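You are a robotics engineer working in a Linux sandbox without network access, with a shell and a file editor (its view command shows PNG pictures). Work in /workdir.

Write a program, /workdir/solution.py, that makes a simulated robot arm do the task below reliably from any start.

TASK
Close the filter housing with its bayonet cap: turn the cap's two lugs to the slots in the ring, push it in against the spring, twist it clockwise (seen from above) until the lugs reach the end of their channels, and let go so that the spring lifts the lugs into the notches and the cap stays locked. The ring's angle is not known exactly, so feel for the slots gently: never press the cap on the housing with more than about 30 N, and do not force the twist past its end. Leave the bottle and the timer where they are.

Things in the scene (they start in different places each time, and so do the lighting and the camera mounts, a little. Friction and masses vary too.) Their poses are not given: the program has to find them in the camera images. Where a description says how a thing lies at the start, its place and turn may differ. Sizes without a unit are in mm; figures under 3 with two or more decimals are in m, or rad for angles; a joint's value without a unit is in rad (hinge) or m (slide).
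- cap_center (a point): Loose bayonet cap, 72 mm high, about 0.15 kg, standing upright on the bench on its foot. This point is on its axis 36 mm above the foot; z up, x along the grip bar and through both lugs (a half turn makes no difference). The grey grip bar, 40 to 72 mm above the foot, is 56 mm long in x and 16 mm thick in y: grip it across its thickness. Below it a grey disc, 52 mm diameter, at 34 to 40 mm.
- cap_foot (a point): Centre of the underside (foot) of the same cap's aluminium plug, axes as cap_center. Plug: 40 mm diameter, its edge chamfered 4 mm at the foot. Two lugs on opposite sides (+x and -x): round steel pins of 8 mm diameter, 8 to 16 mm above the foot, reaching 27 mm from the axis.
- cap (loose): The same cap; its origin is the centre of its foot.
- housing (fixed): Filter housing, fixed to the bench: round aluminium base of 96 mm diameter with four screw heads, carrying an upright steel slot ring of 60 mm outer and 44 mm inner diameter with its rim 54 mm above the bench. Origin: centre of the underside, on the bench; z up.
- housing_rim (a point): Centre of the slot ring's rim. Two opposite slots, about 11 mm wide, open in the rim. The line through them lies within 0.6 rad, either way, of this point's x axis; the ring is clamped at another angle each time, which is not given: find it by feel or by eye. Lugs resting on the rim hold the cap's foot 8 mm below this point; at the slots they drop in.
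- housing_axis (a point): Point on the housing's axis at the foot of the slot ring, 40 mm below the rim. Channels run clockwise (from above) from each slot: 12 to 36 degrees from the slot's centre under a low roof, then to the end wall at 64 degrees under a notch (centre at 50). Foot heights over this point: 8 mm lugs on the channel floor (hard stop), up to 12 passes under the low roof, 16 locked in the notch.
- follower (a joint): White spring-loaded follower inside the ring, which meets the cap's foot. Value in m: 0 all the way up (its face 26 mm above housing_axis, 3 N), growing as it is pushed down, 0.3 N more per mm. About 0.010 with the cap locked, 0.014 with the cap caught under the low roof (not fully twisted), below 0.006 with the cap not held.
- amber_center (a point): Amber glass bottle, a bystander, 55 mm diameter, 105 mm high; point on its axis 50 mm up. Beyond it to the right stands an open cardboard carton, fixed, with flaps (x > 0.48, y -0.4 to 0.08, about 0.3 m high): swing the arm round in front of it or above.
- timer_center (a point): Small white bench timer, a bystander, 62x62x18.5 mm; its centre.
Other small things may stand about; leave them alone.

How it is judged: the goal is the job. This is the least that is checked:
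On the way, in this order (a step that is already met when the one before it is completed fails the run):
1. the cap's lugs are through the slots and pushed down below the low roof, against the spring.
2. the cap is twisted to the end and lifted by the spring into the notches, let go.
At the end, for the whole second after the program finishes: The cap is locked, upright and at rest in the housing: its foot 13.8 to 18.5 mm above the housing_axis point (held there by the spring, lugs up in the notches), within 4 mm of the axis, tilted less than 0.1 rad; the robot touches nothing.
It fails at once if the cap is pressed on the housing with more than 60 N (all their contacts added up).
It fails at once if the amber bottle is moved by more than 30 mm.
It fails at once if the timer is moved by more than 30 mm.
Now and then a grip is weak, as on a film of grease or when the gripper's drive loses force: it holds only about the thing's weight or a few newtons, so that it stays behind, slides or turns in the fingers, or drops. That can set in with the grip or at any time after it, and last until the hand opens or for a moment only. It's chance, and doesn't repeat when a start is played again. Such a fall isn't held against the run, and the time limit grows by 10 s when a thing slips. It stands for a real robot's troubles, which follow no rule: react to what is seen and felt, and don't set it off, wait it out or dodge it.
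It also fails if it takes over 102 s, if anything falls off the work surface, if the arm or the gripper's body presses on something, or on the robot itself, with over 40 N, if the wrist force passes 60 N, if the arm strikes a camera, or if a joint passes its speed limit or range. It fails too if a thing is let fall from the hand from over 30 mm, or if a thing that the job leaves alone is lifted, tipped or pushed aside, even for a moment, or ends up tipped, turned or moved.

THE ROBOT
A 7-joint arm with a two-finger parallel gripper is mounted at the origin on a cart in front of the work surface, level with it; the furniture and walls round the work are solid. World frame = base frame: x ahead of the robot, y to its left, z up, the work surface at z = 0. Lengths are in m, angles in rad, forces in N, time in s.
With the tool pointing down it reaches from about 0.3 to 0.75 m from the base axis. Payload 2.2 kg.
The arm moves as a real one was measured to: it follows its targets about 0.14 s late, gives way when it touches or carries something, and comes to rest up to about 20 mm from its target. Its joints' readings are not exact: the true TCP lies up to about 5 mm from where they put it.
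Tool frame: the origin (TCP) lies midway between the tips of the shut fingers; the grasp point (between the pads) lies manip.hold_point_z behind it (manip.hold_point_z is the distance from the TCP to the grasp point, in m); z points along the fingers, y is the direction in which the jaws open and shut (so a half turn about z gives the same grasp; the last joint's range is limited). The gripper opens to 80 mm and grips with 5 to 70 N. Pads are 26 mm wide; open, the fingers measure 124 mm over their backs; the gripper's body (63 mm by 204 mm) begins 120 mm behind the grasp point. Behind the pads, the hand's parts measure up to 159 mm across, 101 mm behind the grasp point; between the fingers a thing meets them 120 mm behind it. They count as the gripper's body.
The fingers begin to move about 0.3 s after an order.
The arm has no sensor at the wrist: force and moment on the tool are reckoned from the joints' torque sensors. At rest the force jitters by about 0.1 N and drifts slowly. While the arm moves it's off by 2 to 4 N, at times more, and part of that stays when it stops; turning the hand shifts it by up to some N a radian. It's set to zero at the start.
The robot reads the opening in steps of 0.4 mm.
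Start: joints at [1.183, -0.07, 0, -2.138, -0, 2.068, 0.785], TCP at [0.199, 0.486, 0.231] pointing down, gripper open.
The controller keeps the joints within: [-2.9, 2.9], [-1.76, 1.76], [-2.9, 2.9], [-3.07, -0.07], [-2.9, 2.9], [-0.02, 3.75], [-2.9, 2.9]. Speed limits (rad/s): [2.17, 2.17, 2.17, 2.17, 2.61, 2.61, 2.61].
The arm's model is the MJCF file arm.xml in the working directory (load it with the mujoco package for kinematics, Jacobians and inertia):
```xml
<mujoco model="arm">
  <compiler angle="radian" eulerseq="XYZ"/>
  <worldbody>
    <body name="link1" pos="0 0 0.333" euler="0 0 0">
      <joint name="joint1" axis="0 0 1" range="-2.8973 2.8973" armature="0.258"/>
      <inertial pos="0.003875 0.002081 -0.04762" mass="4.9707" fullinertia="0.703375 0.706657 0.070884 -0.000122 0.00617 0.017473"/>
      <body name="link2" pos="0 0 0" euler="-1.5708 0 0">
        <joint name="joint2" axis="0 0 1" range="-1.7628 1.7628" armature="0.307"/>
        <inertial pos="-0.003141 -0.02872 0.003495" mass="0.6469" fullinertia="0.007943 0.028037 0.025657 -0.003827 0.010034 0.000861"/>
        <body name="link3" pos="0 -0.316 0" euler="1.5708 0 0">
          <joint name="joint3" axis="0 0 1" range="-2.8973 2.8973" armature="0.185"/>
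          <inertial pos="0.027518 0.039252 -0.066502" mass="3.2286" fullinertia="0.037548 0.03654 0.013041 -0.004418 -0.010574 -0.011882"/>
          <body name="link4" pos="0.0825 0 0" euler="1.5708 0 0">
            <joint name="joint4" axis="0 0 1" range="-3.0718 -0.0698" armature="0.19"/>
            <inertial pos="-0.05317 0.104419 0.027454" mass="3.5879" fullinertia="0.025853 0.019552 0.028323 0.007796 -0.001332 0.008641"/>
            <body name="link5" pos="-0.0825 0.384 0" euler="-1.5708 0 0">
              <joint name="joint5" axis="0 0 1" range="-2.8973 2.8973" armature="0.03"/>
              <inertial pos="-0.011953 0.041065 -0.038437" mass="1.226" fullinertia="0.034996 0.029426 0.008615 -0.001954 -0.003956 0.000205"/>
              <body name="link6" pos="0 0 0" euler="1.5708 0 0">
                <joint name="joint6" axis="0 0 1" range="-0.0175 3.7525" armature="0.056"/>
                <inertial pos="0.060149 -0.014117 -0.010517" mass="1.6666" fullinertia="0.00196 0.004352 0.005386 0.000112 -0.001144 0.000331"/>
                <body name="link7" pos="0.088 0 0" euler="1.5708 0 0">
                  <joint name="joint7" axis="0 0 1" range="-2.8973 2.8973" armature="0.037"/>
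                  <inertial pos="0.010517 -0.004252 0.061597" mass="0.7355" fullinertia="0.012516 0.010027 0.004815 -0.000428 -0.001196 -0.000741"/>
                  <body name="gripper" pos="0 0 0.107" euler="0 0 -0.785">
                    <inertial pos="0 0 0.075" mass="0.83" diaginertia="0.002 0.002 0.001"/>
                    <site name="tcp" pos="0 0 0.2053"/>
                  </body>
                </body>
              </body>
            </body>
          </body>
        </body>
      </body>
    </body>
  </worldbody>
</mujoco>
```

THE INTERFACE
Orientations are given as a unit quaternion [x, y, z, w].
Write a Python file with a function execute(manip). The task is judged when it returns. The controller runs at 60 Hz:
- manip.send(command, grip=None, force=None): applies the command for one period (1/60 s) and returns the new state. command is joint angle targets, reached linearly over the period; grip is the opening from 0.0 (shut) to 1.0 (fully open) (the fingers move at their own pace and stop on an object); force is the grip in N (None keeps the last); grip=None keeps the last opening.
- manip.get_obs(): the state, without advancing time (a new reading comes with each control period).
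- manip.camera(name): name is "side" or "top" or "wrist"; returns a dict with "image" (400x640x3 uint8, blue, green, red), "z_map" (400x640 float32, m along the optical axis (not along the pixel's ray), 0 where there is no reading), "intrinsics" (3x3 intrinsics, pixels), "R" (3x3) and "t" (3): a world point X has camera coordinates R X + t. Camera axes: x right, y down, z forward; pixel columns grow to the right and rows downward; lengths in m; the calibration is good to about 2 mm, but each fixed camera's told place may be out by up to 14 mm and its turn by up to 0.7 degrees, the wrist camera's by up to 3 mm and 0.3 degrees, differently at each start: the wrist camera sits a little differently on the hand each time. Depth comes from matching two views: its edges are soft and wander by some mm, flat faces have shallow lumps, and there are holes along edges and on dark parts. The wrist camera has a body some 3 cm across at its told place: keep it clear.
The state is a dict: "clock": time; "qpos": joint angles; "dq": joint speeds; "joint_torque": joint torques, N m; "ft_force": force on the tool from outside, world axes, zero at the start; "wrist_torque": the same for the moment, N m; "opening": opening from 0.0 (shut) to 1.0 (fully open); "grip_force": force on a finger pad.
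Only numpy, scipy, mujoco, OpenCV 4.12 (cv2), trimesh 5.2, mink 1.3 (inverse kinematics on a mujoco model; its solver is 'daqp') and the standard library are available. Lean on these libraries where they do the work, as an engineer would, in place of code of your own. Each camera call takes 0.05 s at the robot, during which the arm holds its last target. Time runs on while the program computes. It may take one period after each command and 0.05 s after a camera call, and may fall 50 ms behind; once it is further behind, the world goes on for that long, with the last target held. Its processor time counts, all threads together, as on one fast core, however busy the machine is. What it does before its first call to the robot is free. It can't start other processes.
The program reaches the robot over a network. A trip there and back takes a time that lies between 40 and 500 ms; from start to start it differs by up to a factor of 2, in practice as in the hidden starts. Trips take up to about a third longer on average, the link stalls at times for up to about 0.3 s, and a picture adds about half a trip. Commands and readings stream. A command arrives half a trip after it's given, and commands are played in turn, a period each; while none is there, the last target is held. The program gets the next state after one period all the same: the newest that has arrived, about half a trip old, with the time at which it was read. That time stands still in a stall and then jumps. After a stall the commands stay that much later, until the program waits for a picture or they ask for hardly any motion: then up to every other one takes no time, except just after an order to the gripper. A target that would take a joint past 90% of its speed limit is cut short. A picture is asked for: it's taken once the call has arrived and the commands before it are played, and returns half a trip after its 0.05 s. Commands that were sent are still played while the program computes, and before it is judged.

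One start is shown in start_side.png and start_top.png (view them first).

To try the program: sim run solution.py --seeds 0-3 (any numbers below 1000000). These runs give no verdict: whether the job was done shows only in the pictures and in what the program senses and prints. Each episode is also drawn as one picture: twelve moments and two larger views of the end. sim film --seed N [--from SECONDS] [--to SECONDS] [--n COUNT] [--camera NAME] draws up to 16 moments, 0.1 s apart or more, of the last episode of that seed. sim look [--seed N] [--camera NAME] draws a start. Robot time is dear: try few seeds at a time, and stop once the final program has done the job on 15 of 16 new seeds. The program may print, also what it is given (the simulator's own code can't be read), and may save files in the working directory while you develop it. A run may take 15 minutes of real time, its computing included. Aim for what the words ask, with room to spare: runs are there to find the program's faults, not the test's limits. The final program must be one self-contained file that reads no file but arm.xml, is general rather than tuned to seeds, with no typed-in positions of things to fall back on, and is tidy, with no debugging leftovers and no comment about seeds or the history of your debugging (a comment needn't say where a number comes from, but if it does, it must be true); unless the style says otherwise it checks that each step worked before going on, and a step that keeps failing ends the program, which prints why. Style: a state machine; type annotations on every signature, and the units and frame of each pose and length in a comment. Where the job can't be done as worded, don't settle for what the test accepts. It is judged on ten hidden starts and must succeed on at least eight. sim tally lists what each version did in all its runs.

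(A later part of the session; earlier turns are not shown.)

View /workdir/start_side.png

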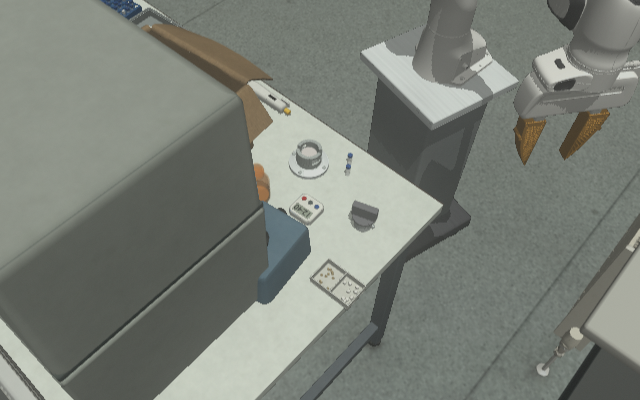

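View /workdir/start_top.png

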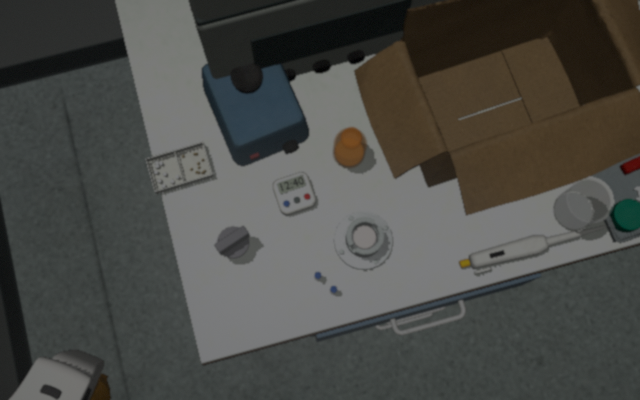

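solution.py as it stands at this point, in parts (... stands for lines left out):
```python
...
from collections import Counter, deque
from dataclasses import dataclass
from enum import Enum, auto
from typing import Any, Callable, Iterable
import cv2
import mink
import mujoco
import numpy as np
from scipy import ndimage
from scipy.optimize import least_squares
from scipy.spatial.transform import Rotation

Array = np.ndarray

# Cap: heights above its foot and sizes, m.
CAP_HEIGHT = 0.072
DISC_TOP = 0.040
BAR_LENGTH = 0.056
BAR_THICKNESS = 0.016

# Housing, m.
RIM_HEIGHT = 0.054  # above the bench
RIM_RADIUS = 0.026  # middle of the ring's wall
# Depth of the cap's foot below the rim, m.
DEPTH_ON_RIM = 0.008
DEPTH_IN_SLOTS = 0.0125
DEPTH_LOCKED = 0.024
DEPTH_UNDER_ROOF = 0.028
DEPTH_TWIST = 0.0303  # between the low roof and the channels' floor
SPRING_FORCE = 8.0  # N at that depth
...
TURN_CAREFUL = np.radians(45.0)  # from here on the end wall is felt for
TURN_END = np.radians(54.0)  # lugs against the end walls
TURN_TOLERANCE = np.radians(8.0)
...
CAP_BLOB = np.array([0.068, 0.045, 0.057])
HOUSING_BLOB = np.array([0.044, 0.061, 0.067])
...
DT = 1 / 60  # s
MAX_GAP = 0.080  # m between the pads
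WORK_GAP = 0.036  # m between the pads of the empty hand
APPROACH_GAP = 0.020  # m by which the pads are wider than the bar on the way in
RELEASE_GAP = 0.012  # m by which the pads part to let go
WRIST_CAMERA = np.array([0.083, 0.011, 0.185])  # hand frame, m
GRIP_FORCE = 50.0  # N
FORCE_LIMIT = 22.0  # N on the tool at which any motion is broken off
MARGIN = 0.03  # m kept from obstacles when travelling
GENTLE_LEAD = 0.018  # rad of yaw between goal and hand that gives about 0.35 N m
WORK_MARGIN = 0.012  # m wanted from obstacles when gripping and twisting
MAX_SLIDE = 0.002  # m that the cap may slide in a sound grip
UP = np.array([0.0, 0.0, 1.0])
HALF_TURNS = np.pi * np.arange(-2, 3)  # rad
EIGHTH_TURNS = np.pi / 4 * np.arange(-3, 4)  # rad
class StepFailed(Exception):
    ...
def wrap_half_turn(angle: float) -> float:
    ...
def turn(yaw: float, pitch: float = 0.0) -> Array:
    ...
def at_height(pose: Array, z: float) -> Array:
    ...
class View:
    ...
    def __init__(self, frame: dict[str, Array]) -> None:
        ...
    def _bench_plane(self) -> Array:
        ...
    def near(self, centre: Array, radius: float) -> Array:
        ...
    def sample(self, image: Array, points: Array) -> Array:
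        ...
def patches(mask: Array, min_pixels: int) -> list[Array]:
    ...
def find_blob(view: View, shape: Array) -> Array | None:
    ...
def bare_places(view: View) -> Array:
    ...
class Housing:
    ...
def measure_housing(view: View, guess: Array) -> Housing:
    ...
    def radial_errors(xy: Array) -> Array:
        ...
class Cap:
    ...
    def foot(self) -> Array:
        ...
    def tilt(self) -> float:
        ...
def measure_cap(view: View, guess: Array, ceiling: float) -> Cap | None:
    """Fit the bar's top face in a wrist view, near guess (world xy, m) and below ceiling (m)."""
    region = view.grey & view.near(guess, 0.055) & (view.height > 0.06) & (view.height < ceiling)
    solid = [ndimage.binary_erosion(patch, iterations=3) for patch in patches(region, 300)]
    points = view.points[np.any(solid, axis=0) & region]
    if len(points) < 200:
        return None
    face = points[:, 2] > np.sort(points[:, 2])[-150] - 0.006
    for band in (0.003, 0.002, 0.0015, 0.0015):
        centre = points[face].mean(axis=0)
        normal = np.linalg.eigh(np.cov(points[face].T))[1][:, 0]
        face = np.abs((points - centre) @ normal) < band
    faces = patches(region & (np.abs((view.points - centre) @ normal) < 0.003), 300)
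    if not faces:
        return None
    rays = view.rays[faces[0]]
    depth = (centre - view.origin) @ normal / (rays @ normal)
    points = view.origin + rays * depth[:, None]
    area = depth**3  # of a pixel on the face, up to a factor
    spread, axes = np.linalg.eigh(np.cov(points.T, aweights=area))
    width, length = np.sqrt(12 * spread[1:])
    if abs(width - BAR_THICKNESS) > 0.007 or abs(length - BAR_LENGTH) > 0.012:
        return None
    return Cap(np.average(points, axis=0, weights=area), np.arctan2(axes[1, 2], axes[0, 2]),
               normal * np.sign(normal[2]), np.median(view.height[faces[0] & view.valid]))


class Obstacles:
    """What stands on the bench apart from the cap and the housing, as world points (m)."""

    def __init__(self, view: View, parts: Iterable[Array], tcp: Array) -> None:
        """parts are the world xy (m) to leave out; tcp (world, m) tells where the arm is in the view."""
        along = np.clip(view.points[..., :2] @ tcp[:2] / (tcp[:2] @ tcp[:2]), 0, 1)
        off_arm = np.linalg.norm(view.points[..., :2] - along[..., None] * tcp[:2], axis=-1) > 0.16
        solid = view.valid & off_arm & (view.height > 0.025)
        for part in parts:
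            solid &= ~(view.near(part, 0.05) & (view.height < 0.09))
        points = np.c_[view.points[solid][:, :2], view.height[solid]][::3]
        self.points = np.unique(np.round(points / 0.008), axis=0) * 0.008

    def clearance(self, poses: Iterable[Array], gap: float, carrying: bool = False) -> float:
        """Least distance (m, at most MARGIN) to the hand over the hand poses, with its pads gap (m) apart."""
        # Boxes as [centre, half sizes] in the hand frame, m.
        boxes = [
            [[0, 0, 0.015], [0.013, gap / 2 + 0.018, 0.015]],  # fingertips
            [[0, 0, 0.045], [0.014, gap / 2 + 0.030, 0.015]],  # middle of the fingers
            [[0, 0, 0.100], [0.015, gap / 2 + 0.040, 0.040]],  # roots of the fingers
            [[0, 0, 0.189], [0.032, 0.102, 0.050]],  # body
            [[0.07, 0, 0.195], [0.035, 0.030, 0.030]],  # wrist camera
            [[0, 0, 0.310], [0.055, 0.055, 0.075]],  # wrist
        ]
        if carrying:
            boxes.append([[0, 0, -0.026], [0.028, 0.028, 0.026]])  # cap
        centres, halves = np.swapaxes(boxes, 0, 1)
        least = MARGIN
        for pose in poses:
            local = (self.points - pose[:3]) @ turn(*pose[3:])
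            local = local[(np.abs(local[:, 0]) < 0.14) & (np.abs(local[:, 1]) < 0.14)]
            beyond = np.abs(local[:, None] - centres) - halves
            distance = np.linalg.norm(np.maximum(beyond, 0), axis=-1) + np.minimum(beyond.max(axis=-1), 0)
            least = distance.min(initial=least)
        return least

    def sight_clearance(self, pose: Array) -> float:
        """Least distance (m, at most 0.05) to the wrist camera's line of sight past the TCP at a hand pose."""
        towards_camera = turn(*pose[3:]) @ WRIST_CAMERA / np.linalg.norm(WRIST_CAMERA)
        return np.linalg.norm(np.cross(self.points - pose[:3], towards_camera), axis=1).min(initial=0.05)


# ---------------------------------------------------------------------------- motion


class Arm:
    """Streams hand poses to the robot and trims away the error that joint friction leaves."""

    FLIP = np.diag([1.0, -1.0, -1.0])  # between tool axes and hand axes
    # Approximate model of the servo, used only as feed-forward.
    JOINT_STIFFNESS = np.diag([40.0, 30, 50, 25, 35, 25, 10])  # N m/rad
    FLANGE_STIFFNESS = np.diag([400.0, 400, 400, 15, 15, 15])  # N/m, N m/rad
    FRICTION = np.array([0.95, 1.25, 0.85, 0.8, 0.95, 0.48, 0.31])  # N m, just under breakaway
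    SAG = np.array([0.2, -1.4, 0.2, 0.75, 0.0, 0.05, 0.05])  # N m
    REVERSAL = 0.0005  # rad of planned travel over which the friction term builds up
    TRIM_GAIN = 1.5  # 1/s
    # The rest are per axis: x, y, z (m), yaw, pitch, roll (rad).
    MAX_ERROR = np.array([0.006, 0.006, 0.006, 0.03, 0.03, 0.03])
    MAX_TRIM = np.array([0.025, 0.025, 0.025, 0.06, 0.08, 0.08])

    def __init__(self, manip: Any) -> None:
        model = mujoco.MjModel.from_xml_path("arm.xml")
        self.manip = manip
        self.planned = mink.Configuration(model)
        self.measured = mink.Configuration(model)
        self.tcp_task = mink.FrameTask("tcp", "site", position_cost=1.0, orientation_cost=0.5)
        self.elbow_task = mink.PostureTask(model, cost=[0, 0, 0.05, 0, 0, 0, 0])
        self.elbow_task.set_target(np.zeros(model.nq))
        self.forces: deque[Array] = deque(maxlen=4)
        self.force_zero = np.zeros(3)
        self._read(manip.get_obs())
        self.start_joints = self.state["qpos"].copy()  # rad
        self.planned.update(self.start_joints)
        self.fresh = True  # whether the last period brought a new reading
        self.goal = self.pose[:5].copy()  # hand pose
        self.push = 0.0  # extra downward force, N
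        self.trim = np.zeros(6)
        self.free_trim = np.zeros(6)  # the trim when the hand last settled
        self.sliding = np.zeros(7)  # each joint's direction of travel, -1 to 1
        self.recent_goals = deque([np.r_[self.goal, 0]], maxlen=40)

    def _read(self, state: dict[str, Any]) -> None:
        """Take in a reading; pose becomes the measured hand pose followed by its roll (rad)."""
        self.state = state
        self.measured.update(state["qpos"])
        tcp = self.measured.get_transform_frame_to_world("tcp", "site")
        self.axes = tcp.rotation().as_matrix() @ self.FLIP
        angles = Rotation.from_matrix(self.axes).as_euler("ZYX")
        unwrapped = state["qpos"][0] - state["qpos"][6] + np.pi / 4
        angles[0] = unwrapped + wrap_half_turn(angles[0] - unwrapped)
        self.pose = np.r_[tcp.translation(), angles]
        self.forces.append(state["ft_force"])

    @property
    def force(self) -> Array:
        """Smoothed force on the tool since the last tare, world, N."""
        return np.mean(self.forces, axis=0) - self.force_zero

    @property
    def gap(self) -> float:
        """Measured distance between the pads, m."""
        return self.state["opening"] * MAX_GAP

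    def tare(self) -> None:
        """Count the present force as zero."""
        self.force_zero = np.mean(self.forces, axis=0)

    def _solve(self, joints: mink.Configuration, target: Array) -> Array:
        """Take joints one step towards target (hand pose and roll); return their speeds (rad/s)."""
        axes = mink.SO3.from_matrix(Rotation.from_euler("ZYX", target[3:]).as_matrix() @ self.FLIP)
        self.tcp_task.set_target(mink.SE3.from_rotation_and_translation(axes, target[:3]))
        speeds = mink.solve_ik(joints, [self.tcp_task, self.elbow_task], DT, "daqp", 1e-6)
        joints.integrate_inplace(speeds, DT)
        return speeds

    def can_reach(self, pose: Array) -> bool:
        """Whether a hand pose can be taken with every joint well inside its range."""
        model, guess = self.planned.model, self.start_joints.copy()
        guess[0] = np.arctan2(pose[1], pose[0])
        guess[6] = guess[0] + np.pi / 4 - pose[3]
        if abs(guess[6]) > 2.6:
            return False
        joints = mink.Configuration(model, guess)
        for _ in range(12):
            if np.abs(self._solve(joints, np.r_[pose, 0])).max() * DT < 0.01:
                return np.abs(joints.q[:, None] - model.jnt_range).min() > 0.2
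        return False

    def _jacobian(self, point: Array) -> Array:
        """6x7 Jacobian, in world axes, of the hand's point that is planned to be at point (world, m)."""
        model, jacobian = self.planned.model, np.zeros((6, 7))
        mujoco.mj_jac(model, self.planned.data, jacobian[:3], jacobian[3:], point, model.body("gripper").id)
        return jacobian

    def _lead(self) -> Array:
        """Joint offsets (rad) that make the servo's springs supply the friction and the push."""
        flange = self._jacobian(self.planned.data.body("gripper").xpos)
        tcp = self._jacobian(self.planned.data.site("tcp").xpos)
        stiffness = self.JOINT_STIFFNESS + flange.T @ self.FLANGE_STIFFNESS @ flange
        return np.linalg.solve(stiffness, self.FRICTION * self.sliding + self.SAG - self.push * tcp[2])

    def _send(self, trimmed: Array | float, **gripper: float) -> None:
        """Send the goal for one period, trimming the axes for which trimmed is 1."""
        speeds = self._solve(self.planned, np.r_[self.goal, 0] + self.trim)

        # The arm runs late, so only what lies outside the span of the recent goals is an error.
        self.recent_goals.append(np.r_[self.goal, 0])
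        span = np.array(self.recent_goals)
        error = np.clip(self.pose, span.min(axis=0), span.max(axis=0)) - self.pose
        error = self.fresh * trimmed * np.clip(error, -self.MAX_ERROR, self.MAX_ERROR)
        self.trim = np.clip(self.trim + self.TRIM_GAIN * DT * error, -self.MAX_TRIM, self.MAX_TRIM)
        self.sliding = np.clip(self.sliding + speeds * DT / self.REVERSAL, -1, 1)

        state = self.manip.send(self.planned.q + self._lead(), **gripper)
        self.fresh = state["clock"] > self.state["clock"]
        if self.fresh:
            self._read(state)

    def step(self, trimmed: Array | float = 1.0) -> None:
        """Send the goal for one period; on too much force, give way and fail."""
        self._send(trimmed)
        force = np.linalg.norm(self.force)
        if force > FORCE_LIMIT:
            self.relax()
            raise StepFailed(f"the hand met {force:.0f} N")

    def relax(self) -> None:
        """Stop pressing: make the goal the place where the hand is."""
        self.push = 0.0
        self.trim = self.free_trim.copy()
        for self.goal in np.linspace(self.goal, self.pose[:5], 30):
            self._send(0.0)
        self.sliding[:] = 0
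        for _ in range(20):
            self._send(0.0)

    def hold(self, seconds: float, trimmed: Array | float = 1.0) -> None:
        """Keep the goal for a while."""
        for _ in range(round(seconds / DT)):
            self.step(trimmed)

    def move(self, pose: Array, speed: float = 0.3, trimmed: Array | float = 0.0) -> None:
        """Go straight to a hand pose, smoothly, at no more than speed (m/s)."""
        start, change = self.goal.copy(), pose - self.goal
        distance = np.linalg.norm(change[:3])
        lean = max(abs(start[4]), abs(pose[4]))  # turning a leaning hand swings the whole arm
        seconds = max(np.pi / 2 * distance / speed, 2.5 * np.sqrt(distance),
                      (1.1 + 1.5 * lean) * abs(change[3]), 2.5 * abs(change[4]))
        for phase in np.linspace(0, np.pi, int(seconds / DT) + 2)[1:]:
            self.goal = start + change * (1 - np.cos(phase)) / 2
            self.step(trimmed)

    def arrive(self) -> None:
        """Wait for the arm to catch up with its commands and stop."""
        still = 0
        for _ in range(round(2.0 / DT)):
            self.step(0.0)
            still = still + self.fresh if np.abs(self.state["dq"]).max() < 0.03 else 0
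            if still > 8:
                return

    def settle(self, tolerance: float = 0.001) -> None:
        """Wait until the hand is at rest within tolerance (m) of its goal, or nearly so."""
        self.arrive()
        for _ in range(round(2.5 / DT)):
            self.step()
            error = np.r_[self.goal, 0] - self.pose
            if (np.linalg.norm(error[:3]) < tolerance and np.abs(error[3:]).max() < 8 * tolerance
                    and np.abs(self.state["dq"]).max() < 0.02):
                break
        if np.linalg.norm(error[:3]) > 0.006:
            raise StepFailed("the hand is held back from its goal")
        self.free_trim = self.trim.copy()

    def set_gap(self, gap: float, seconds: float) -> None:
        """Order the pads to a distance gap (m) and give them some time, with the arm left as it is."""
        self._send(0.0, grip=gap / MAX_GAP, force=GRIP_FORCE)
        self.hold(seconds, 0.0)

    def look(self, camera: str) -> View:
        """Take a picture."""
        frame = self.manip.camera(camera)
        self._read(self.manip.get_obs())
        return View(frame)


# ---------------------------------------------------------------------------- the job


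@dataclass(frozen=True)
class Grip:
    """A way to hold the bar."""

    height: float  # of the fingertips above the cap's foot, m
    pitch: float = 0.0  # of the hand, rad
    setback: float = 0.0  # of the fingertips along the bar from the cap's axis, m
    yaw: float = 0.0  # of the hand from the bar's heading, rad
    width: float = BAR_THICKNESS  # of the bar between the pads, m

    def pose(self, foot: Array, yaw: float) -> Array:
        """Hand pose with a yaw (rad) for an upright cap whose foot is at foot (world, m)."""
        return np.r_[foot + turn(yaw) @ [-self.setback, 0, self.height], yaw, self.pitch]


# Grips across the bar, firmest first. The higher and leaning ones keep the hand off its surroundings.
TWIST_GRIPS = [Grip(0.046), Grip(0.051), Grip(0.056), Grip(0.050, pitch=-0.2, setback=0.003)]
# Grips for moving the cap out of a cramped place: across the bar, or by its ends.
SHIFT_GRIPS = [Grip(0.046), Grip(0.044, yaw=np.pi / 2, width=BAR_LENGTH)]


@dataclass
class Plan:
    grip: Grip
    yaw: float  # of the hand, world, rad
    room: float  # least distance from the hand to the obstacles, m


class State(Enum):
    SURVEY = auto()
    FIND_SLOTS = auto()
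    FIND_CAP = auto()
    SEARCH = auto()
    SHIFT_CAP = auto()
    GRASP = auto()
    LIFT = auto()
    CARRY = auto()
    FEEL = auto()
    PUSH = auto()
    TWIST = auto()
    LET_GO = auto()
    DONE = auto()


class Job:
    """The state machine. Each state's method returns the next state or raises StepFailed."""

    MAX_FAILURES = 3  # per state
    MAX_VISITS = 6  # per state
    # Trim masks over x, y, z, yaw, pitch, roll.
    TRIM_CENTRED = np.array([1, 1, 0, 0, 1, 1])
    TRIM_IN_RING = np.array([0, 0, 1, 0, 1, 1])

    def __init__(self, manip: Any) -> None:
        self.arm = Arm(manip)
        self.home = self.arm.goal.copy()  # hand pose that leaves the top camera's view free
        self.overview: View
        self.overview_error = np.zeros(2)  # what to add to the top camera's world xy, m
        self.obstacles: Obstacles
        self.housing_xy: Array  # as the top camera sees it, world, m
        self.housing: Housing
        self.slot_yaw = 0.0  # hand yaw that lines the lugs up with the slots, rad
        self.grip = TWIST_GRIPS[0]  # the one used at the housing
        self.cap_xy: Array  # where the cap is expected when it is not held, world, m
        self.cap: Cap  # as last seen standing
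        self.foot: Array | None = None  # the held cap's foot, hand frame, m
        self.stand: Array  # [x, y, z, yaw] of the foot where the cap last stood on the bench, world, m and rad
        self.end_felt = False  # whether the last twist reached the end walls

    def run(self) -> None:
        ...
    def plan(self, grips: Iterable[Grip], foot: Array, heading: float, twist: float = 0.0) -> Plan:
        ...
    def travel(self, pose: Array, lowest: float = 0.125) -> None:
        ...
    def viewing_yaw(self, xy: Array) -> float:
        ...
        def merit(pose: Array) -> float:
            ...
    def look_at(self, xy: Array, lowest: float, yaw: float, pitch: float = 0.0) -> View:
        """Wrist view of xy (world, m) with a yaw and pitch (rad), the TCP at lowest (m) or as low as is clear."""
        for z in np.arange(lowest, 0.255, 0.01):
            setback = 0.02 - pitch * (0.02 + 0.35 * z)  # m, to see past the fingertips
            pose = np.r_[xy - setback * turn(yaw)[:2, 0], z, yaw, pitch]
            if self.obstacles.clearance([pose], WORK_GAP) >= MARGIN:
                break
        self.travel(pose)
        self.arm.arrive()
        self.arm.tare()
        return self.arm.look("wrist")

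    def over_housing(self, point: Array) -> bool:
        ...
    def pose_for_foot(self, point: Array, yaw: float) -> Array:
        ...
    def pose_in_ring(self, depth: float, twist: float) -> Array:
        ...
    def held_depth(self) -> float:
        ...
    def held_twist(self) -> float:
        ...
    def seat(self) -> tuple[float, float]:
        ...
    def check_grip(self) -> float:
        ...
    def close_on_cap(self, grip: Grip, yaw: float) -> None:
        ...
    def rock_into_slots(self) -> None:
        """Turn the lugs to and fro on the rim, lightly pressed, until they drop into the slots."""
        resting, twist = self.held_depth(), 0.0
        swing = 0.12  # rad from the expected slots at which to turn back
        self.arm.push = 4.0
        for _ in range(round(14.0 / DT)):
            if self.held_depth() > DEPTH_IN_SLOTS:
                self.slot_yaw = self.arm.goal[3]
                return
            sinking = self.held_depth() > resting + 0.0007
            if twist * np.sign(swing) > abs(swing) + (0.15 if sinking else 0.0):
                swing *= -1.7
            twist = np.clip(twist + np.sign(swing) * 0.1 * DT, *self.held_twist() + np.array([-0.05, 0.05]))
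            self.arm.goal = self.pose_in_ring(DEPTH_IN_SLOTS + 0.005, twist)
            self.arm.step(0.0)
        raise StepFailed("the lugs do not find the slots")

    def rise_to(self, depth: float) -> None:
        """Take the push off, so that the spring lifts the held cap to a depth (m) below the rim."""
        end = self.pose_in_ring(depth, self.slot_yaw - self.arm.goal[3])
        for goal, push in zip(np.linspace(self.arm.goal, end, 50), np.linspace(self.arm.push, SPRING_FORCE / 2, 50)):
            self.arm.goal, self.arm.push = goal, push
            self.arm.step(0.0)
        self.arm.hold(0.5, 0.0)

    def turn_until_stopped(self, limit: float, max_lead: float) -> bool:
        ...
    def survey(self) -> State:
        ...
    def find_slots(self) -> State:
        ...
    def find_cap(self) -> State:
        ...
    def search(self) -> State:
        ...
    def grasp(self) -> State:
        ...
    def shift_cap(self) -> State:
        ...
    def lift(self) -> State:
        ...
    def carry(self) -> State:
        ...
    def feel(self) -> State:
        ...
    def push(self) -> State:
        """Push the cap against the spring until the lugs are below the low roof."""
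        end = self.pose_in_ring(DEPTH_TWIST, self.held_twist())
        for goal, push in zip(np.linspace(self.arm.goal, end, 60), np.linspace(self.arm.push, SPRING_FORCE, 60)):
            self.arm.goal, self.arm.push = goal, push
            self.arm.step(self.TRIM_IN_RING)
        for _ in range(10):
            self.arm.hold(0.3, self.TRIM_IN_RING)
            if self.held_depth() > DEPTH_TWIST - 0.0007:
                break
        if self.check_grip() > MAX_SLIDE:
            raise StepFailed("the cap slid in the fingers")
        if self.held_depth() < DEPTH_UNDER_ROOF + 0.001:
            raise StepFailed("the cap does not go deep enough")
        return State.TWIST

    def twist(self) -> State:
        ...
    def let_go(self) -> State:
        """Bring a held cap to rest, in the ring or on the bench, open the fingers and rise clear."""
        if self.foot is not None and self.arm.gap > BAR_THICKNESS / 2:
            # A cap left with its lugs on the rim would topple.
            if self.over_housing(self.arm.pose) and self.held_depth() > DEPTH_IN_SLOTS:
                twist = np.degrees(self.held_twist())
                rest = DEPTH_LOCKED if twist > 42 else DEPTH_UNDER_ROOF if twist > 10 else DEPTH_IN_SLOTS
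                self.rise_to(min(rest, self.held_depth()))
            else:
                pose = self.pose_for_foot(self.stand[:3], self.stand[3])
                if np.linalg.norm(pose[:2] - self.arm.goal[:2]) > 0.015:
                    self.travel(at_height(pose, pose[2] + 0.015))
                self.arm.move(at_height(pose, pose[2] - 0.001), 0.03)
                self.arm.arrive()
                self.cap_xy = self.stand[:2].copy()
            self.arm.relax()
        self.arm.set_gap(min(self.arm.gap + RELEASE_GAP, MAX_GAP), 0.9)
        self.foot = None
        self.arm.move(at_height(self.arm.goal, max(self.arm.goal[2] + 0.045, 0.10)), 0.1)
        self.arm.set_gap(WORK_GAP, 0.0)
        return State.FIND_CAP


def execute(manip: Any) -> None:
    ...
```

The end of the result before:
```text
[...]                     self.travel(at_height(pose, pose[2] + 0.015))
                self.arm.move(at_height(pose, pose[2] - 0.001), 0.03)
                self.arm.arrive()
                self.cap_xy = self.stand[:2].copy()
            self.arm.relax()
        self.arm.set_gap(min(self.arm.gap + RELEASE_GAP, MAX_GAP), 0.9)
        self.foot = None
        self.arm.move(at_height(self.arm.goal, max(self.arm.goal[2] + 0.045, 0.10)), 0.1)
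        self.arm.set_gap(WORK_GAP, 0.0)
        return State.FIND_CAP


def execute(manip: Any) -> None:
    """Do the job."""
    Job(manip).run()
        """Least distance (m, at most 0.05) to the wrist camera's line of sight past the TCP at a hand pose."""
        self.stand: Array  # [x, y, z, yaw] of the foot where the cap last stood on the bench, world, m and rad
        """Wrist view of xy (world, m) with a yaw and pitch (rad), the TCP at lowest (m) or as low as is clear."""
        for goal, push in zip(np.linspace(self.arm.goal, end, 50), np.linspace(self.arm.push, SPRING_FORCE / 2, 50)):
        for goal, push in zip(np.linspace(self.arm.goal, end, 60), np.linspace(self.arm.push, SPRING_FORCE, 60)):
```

```bash
cd /workdir; python - <<'E'
exec(open('dev/ed.py').read())
def between(a,b,new):
    global s
    i=s.index(a);j=s.index(b,i);s=s[:i]+new+s[j:]
rep('DISC_TOP = 0.040\n','');rep('# Cap: heights above its foot and sizes, m.','# Cap, m.')
between('        for goal, push in zip(np.linspace(self.arm.goal, end, 50)','        self.arm.hold(0.5, 0.0)','        self.arm.press(end, SPRING_FORCE / 2, 0.0)\n')
between('        end = self.pose_in_ring(DEPTH_TWIST, self.held_twist())','        for _ in range(10)','        self.arm.press(self.pose_in_ring(DEPTH_TWIST, self.held_twist()), SPRING_FORCE, self.TRIM_IN_RING)\n')
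rep('''    def arrive(''','''    def press(self, pose: Array, push: float, trimmed: Array | float) -> None:
        """Go to a hand pose in one second while the downward force changes to push (N)."""
        steps = round(1.0 / DT)
        for goal, force in zip(np.linspace(self.goal, pose, steps), np.linspace(self.push, push, steps)):
            self.goal, self.push = goal, force
            self.step(trimmed)

    def arrive(''')
rep('''        for self.goal in np.linspace(self.goal, self.pose[:5], 30):
''','''        for goal in np.linspace(self.goal, self.pose[:5], 30):
            self.goal = goal
''')
rep('''            else:
                pose = self.pose_for_foot(''','''            else:
                self.arm.push = 0.0
                pose = self.pose_for_foot(''')
rep('''@ normal) < band
''','''@ normal) < band
        if face.sum() < 100:
            return None
''')
rep('''            twist = np.clip(twist + np.sign(swing) * 0.1 * DT, *self.held_twist() + np.array([-0.05, 0.05]))
''','''            held = self.held_twist()
            twist = np.clip(twist + np.sign(swing) * 0.1 * DT, held - 0.05, held + 0.05)
''')
rep('''twist = np.degrees(self.held_twist())
                rest = DEPTH_LOCKED if twist > 42 else DEPTH_UNDER_ROOF if twist > 10 else DEPTH_IN_SLOTS
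                self.rise_to(min(rest, self.held_depth()))''','''self.rise_to(min(rest_depth(self.held_twist()), self.held_depth()))''')
rep('''class State(Enum):''','''def rest_depth(twist: float) -> float:
    """Depth (m) below the rim to which the spring can lift a cap turned twist (rad) from the slots."""
    if twist > np.radians(42.0):
        return DEPTH_LOCKED
    return DEPTH_UNDER_ROOF if twist > np.radians(10.0) else DEPTH_IN_SLOTS


class State(Enum):''')
rep("to the wrist camera's line of sight past the TCP at a hand pose","to the line from wrist camera to TCP at a hand pose")
rep("# [x, y, z, yaw] of the foot where the cap last stood on the bench, world, m and rad","# where to put the cap down: its foot (world, m), then the hand's yaw (rad)")
rep("with a yaw and pitch (rad), the TCP at lowest (m) or as low as is clear.","with a yaw and pitch (rad), the TCP at least lowest (m) high.")
rep('and below ceiling (m)."""','and below the height ceiling (m)."""');rep("Fit the bar's top face in a wrist view, near","Fit the bar's top face near")
rep('self.trim = np.zeros(6)\n','self.trim = np.zeros(6)  # added to the goal, per axis\n')
rep('self.force_zero = np.zeros(3)','self.force_zero = np.zeros(3)  # world, N')
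rep('MAX_FAILURES = 3','MAX_FAILURES = 4')
save()
E
cat > dev/sum.sh <<'E'
grep -E "^seed.*(ran|stopped)|wrist_N|fail|Giving|locked|Error|SHIFT" | sed 's/peaks (.*limit)//'
E
for s in 3 107 103; do sim run solution.py --seeds $s; done | sh dev/sum.sh; sim run solution.py --seeds 200-207 | tee dev/o2.txt | sh dev/sum.sh
```

```text
seed 3: ran (58.57 s, 0.28 s of it while the program computed)
  : {'wrist_N': 7.17, 'joint_speed': 0.59}
      8.4 s  SHIFT_CAP
    The cap is locked: its foot is 24.1 mm below the rim, turned 52 degrees from the slots.
seed 107: ran (44.33 s, 0.21 s of it while the program computed)
  : {'wrist_N': 6.79, 'joint_speed': 0.5}
    The cap is locked: its foot is 24.2 mm below the rim, turned 53 degrees from the slots.
seed 103: ran (8.26 s, 0.32 s of it while the program computed)
  : {'wrist_N': 1.26, 'joint_speed': 0.42}
    FIND_SLOTS failed: there is no room for the hand to twist the cap.
    FIND_SLOTS failed: there is no room for the hand to twist the cap.
    FIND_SLOTS failed: there is no room for the hand to twist the cap.
    Giving up: FIND_SLOTS keeps failing: there is no room for the hand to twist the cap.
seed 200: ran (43.05 s, 0.07 s of it while the program computed)
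  : {'wrist_N': 6.38, 'joint_speed': 0.53}
    The cap is locked: its foot is 24.4 mm below the rim, turned 53 degrees from the slots.
seed 201: ran (39.78 s, 0.08 s of it while the program computed)
  : {'wrist_N': 6.66, 'joint_speed': 0.68}
    The cap is locked: its foot is 24.4 mm below the rim, turned 52 degrees from the slots.
seed 202: ran (39.72 s, 0.12 s of it while the program computed)
  : {'wrist_N': 6.83, 'joint_speed': 0.52}
    The cap is locked: its foot is 23.5 mm below the rim, turned 53 degrees from the slots.
seed 203: ran (40.5 s, 0.07 s of it while the program computed)
  : {'wrist_N': 6.66, 'joint_speed': 0.53}
    The cap is locked: its foot is 24.3 mm below the rim, turned 53 degrees from the slots.
seed 204: ran (41.83 s, 0.05 s of it while the program computed)
  : {'wrist_N': 7.02, 'joint_speed': 0.57}
    The cap is locked: its foot is 23.9 mm below the rim, turned 53 degrees from the slots.
seed 205: ran (60.93 s, 0.07 s of it while the program computed)
  : {'wrist_N': 7.39, 'joint_speed': 0.65}
    LIFT failed: the pads do not press with the ordered force.
    The cap is locked: its foot is 24.4 mm below the rim, turned 55 degrees from the slots.
seed 206: ran (42.53 s, 0.07 s of it while the program computed)
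  : {'wrist_N': 6.9, 'joint_speed': 0.59}
    The cap is locked: its foot is 24.0 mm below the rim, turned 53 degrees from the slots.
seed 207: ran (44.01 s, 0.07 s of it while the program computed)
  : {'wrist_N': 8.28, 'joint_speed': 0.6}
    The cap is locked: its foot is 23.5 mm below the rim, turned 53 degrees from the slots.
```

```bash
cd /workdir; sim run solution.py --seeds 208-215 | tee dev/o3.txt | sh dev/sum.sh; sed -n '/^seed 205:/,/locked/p' dev/o2.txt; sim tally | tail -25; python - <<'E'
import cv2,numpy as np
fs=[l.split()[-1] for f in('dev/o2.txt','dev/o3.txt') for l in open(f) if 'picture:' in l]
ims=[cv2.resize(cv2.imread(f)[675:],(640,240),interpolation=cv2.INTER_AREA) for f in fs];print(len(ims));ims+=[ims[0]*0]*(-len(ims)%3)
cv2.imwrite('dev/a.png',np.vstack([np.hstack(ims[i:i+3]) for i in range(0,len(ims),3)]))
E
```

View /workdir/dev/a.png

```text
seed 208: ran (60.58 s, 0.07 s of it while the program computed)
  : {'wrist_N': 8.3, 'joint_speed': 0.55}
    PUSH failed: the cap slid in the fingers.
    The cap is locked: its foot is 23.6 mm below the rim, turned 54 degrees from the slots.
seed 209: ran (62.69 s, 0.07 s of it while the program computed)
  : {'wrist_N': 6.74, 'joint_speed': 0.57}
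    LIFT failed: the cap slid in the fingers.
    LIFT failed: the cap slid in the fingers.
    The cap is locked: its foot is 24.2 mm below the rim, turned 54 degrees from the slots.
seed 210: ran (54.53 s, 0.07 s of it while the program computed)
  : {'wrist_N': 7.34, 'joint_speed': 0.58}
    LIFT failed: the cap slid in the fingers.
    The cap is locked: its foot is 24.0 mm below the rim, turned 53 degrees from the slots.
seed 211: ran (40.66 s, 0.07 s of it while the program computed)
  : {'wrist_N': 6.48, 'joint_speed': 0.57}
    The cap is locked: its foot is 24.6 mm below the rim, turned 53 degrees from the slots.
seed 212: ran (41.64 s, 0.12 s of it while the program computed)
  : {'wrist_N': 6.22, 'joint_speed': 0.53}
    The cap is locked: its foot is 24.3 mm below the rim, turned 52 degrees from the slots.
seed 213: ran (45.1 s, 0.08 s of it while the program computed)
  : {'wrist_N': 7.16, 'joint_speed': 0.54}
    The cap is locked: its foot is 24.4 mm below the rim, turned 55 degrees from the slots.
seed 214: ran (56.34 s, 0.14 s of it while the program computed)
  : {'wrist_N': 7.8, 'joint_speed': 0.55}
      7.6 s  SHIFT_CAP
    The cap is locked: its foot is 23.9 mm below the rim, turned 53 degrees from the slots.
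seed 215: ran (40.32 s, 0.07 s of it while the program computed)
  : {'wrist_N': 7.2, 'joint_speed': 0.55}
    The cap is locked: its foot is 24.5 mm below the rim, turned 54 degrees from the slots.
seed 205: ran (60.93 s, 0.07 s of it while the program computed)
  peaks (forces smoothed over 0.04 s; joint_speed as a share of its limit): {'wrist_N': 7.39, 'joint_speed': 0.65}
  printed:
      0.0 s  SURVEY
      0.3 s  FIND_SLOTS
      5.3 s  FIND_CAP
      8.1 s  GRASP
     15.6 s  LIFT
    LIFT failed: the pads do not press with the ordered force.
     16.9 s  LET_GO
     20.8 s  FIND_CAP
     22.6 s  GRASP
     28.0 s  LIFT
     29.2 s  CARRY
     35.3 s  FEEL
     37.7 s  PUSH
     39.3 s  TWIST
     54.0 s  LET_GO
     58.0 s  FIND_CAP
    The cap is locked: its foot is 24.4 mm below the rim, turned 55 degrees from the slots.
versions 1-4: 14 runs
version 5, dev/dbg.py: 4 runs, on seeds 6-9; peak wrist force 2 N, highest fall 0 mm, largest shift of a thing to be left alone 0 mm
version 6, dev/dbg.py: 2 runs, on seeds 6-7; peak wrist force 9 N, highest fall 0 mm, largest shift of a thing to be left alone 0 mm
version 7, dev/dbg.py: 7 runs, on seeds 3,14,19,21-22,28,34; peak wrist force 14 N, highest fall 0 mm, largest shift of a thing to be left alone 0 mm
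version 8, dev/dbg.py: 13 runs, on seeds 14,100-111; peak wrist force 23 N, highest fall 0 mm, largest shift of a thing to be left alone 0 mm
version 9, dev/dbg.py: 3 runs, on seeds 3,14,103; peak wrist force 7 N, highest fall 0 mm, largest shift of a thing to be left alone 0 mm
version 10, dev/dbg.py: 1 runs, on seeds 103; peak wrist force 24 N, highest fall 4 mm, largest shift of a thing to be left alone 0 mm
version 11, dev/dbg.py: 1 runs, on seeds 1; peak wrist force 26 N, highest fall 0 mm, largest shift of a thing to be left alone 0 mm
version 12, dev/dbg.py: 1 runs, on seeds 2; peak wrist force 7 N, highest fall 5 mm, largest shift of a thing to be left alone 0 mm
version 13, dev/dbg.py: 1 runs, on seeds 103; peak wrist force 1 N, highest fall 0 mm, largest shift of a thing to be left alone 0 mm
version 14, dev/dbg.py: 1 runs, on seeds 1; peak wrist force 10 N, highest fall 0 mm, largest shift of a thing to be left alone 0 mm
version 15, dev/dbg.py: 3 runs, on seeds 14,103,107; peak wrist force 15 N, highest fall 0 mm, largest shift of a thing to be left alone 0 mm
version 16, solution.py as it stands: 19 runs, on seeds 3,103,107,200-215; peak wrist force 8 N, highest fall 0 mm, largest shift of a thing to be left alone 0 mm
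16
```

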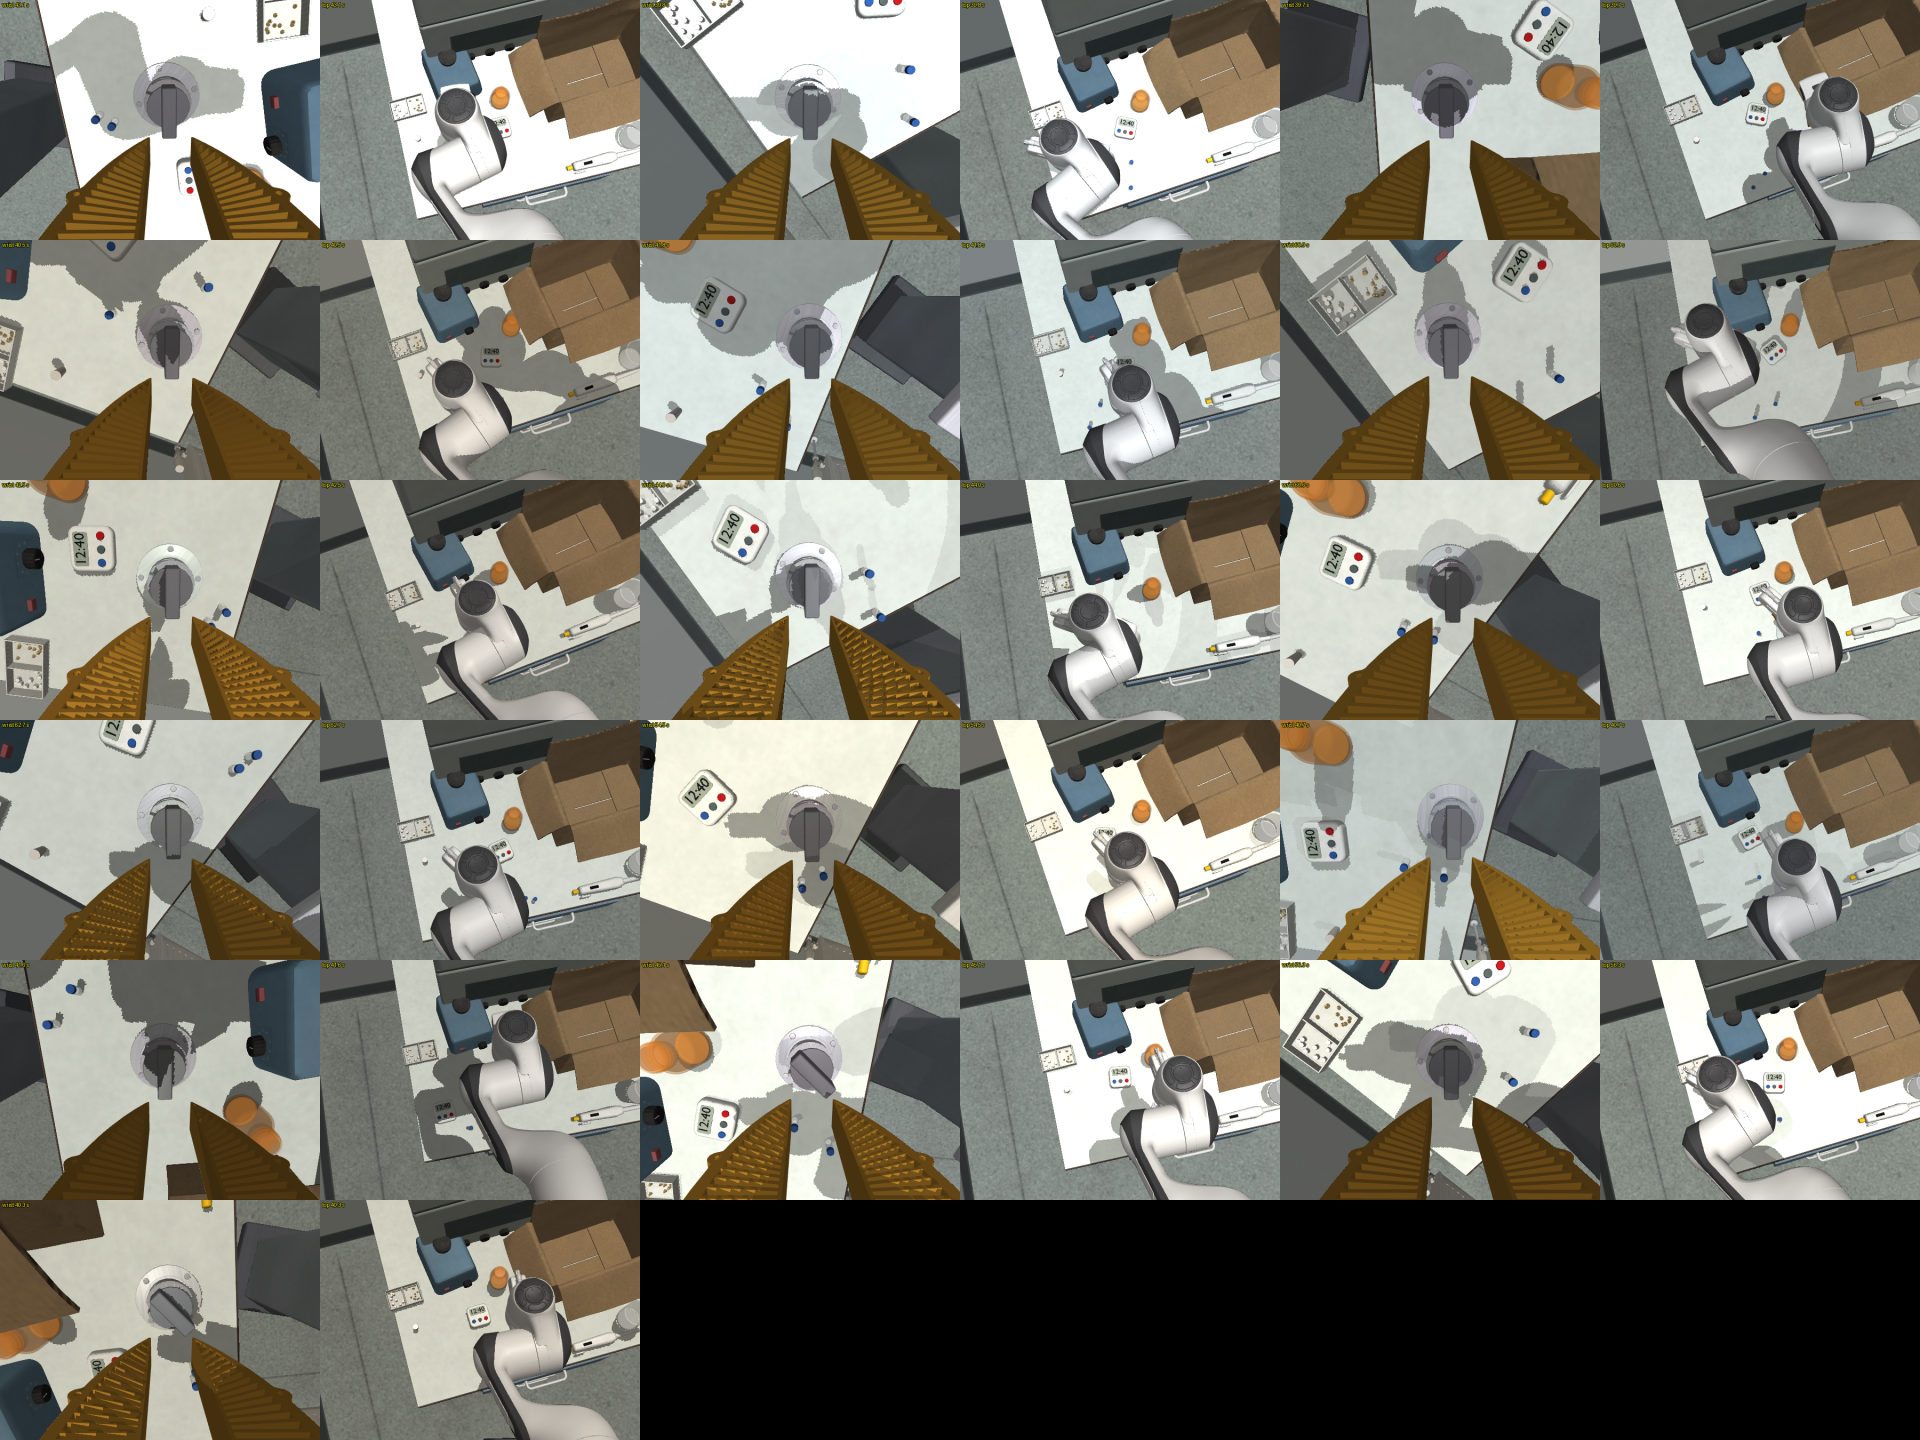

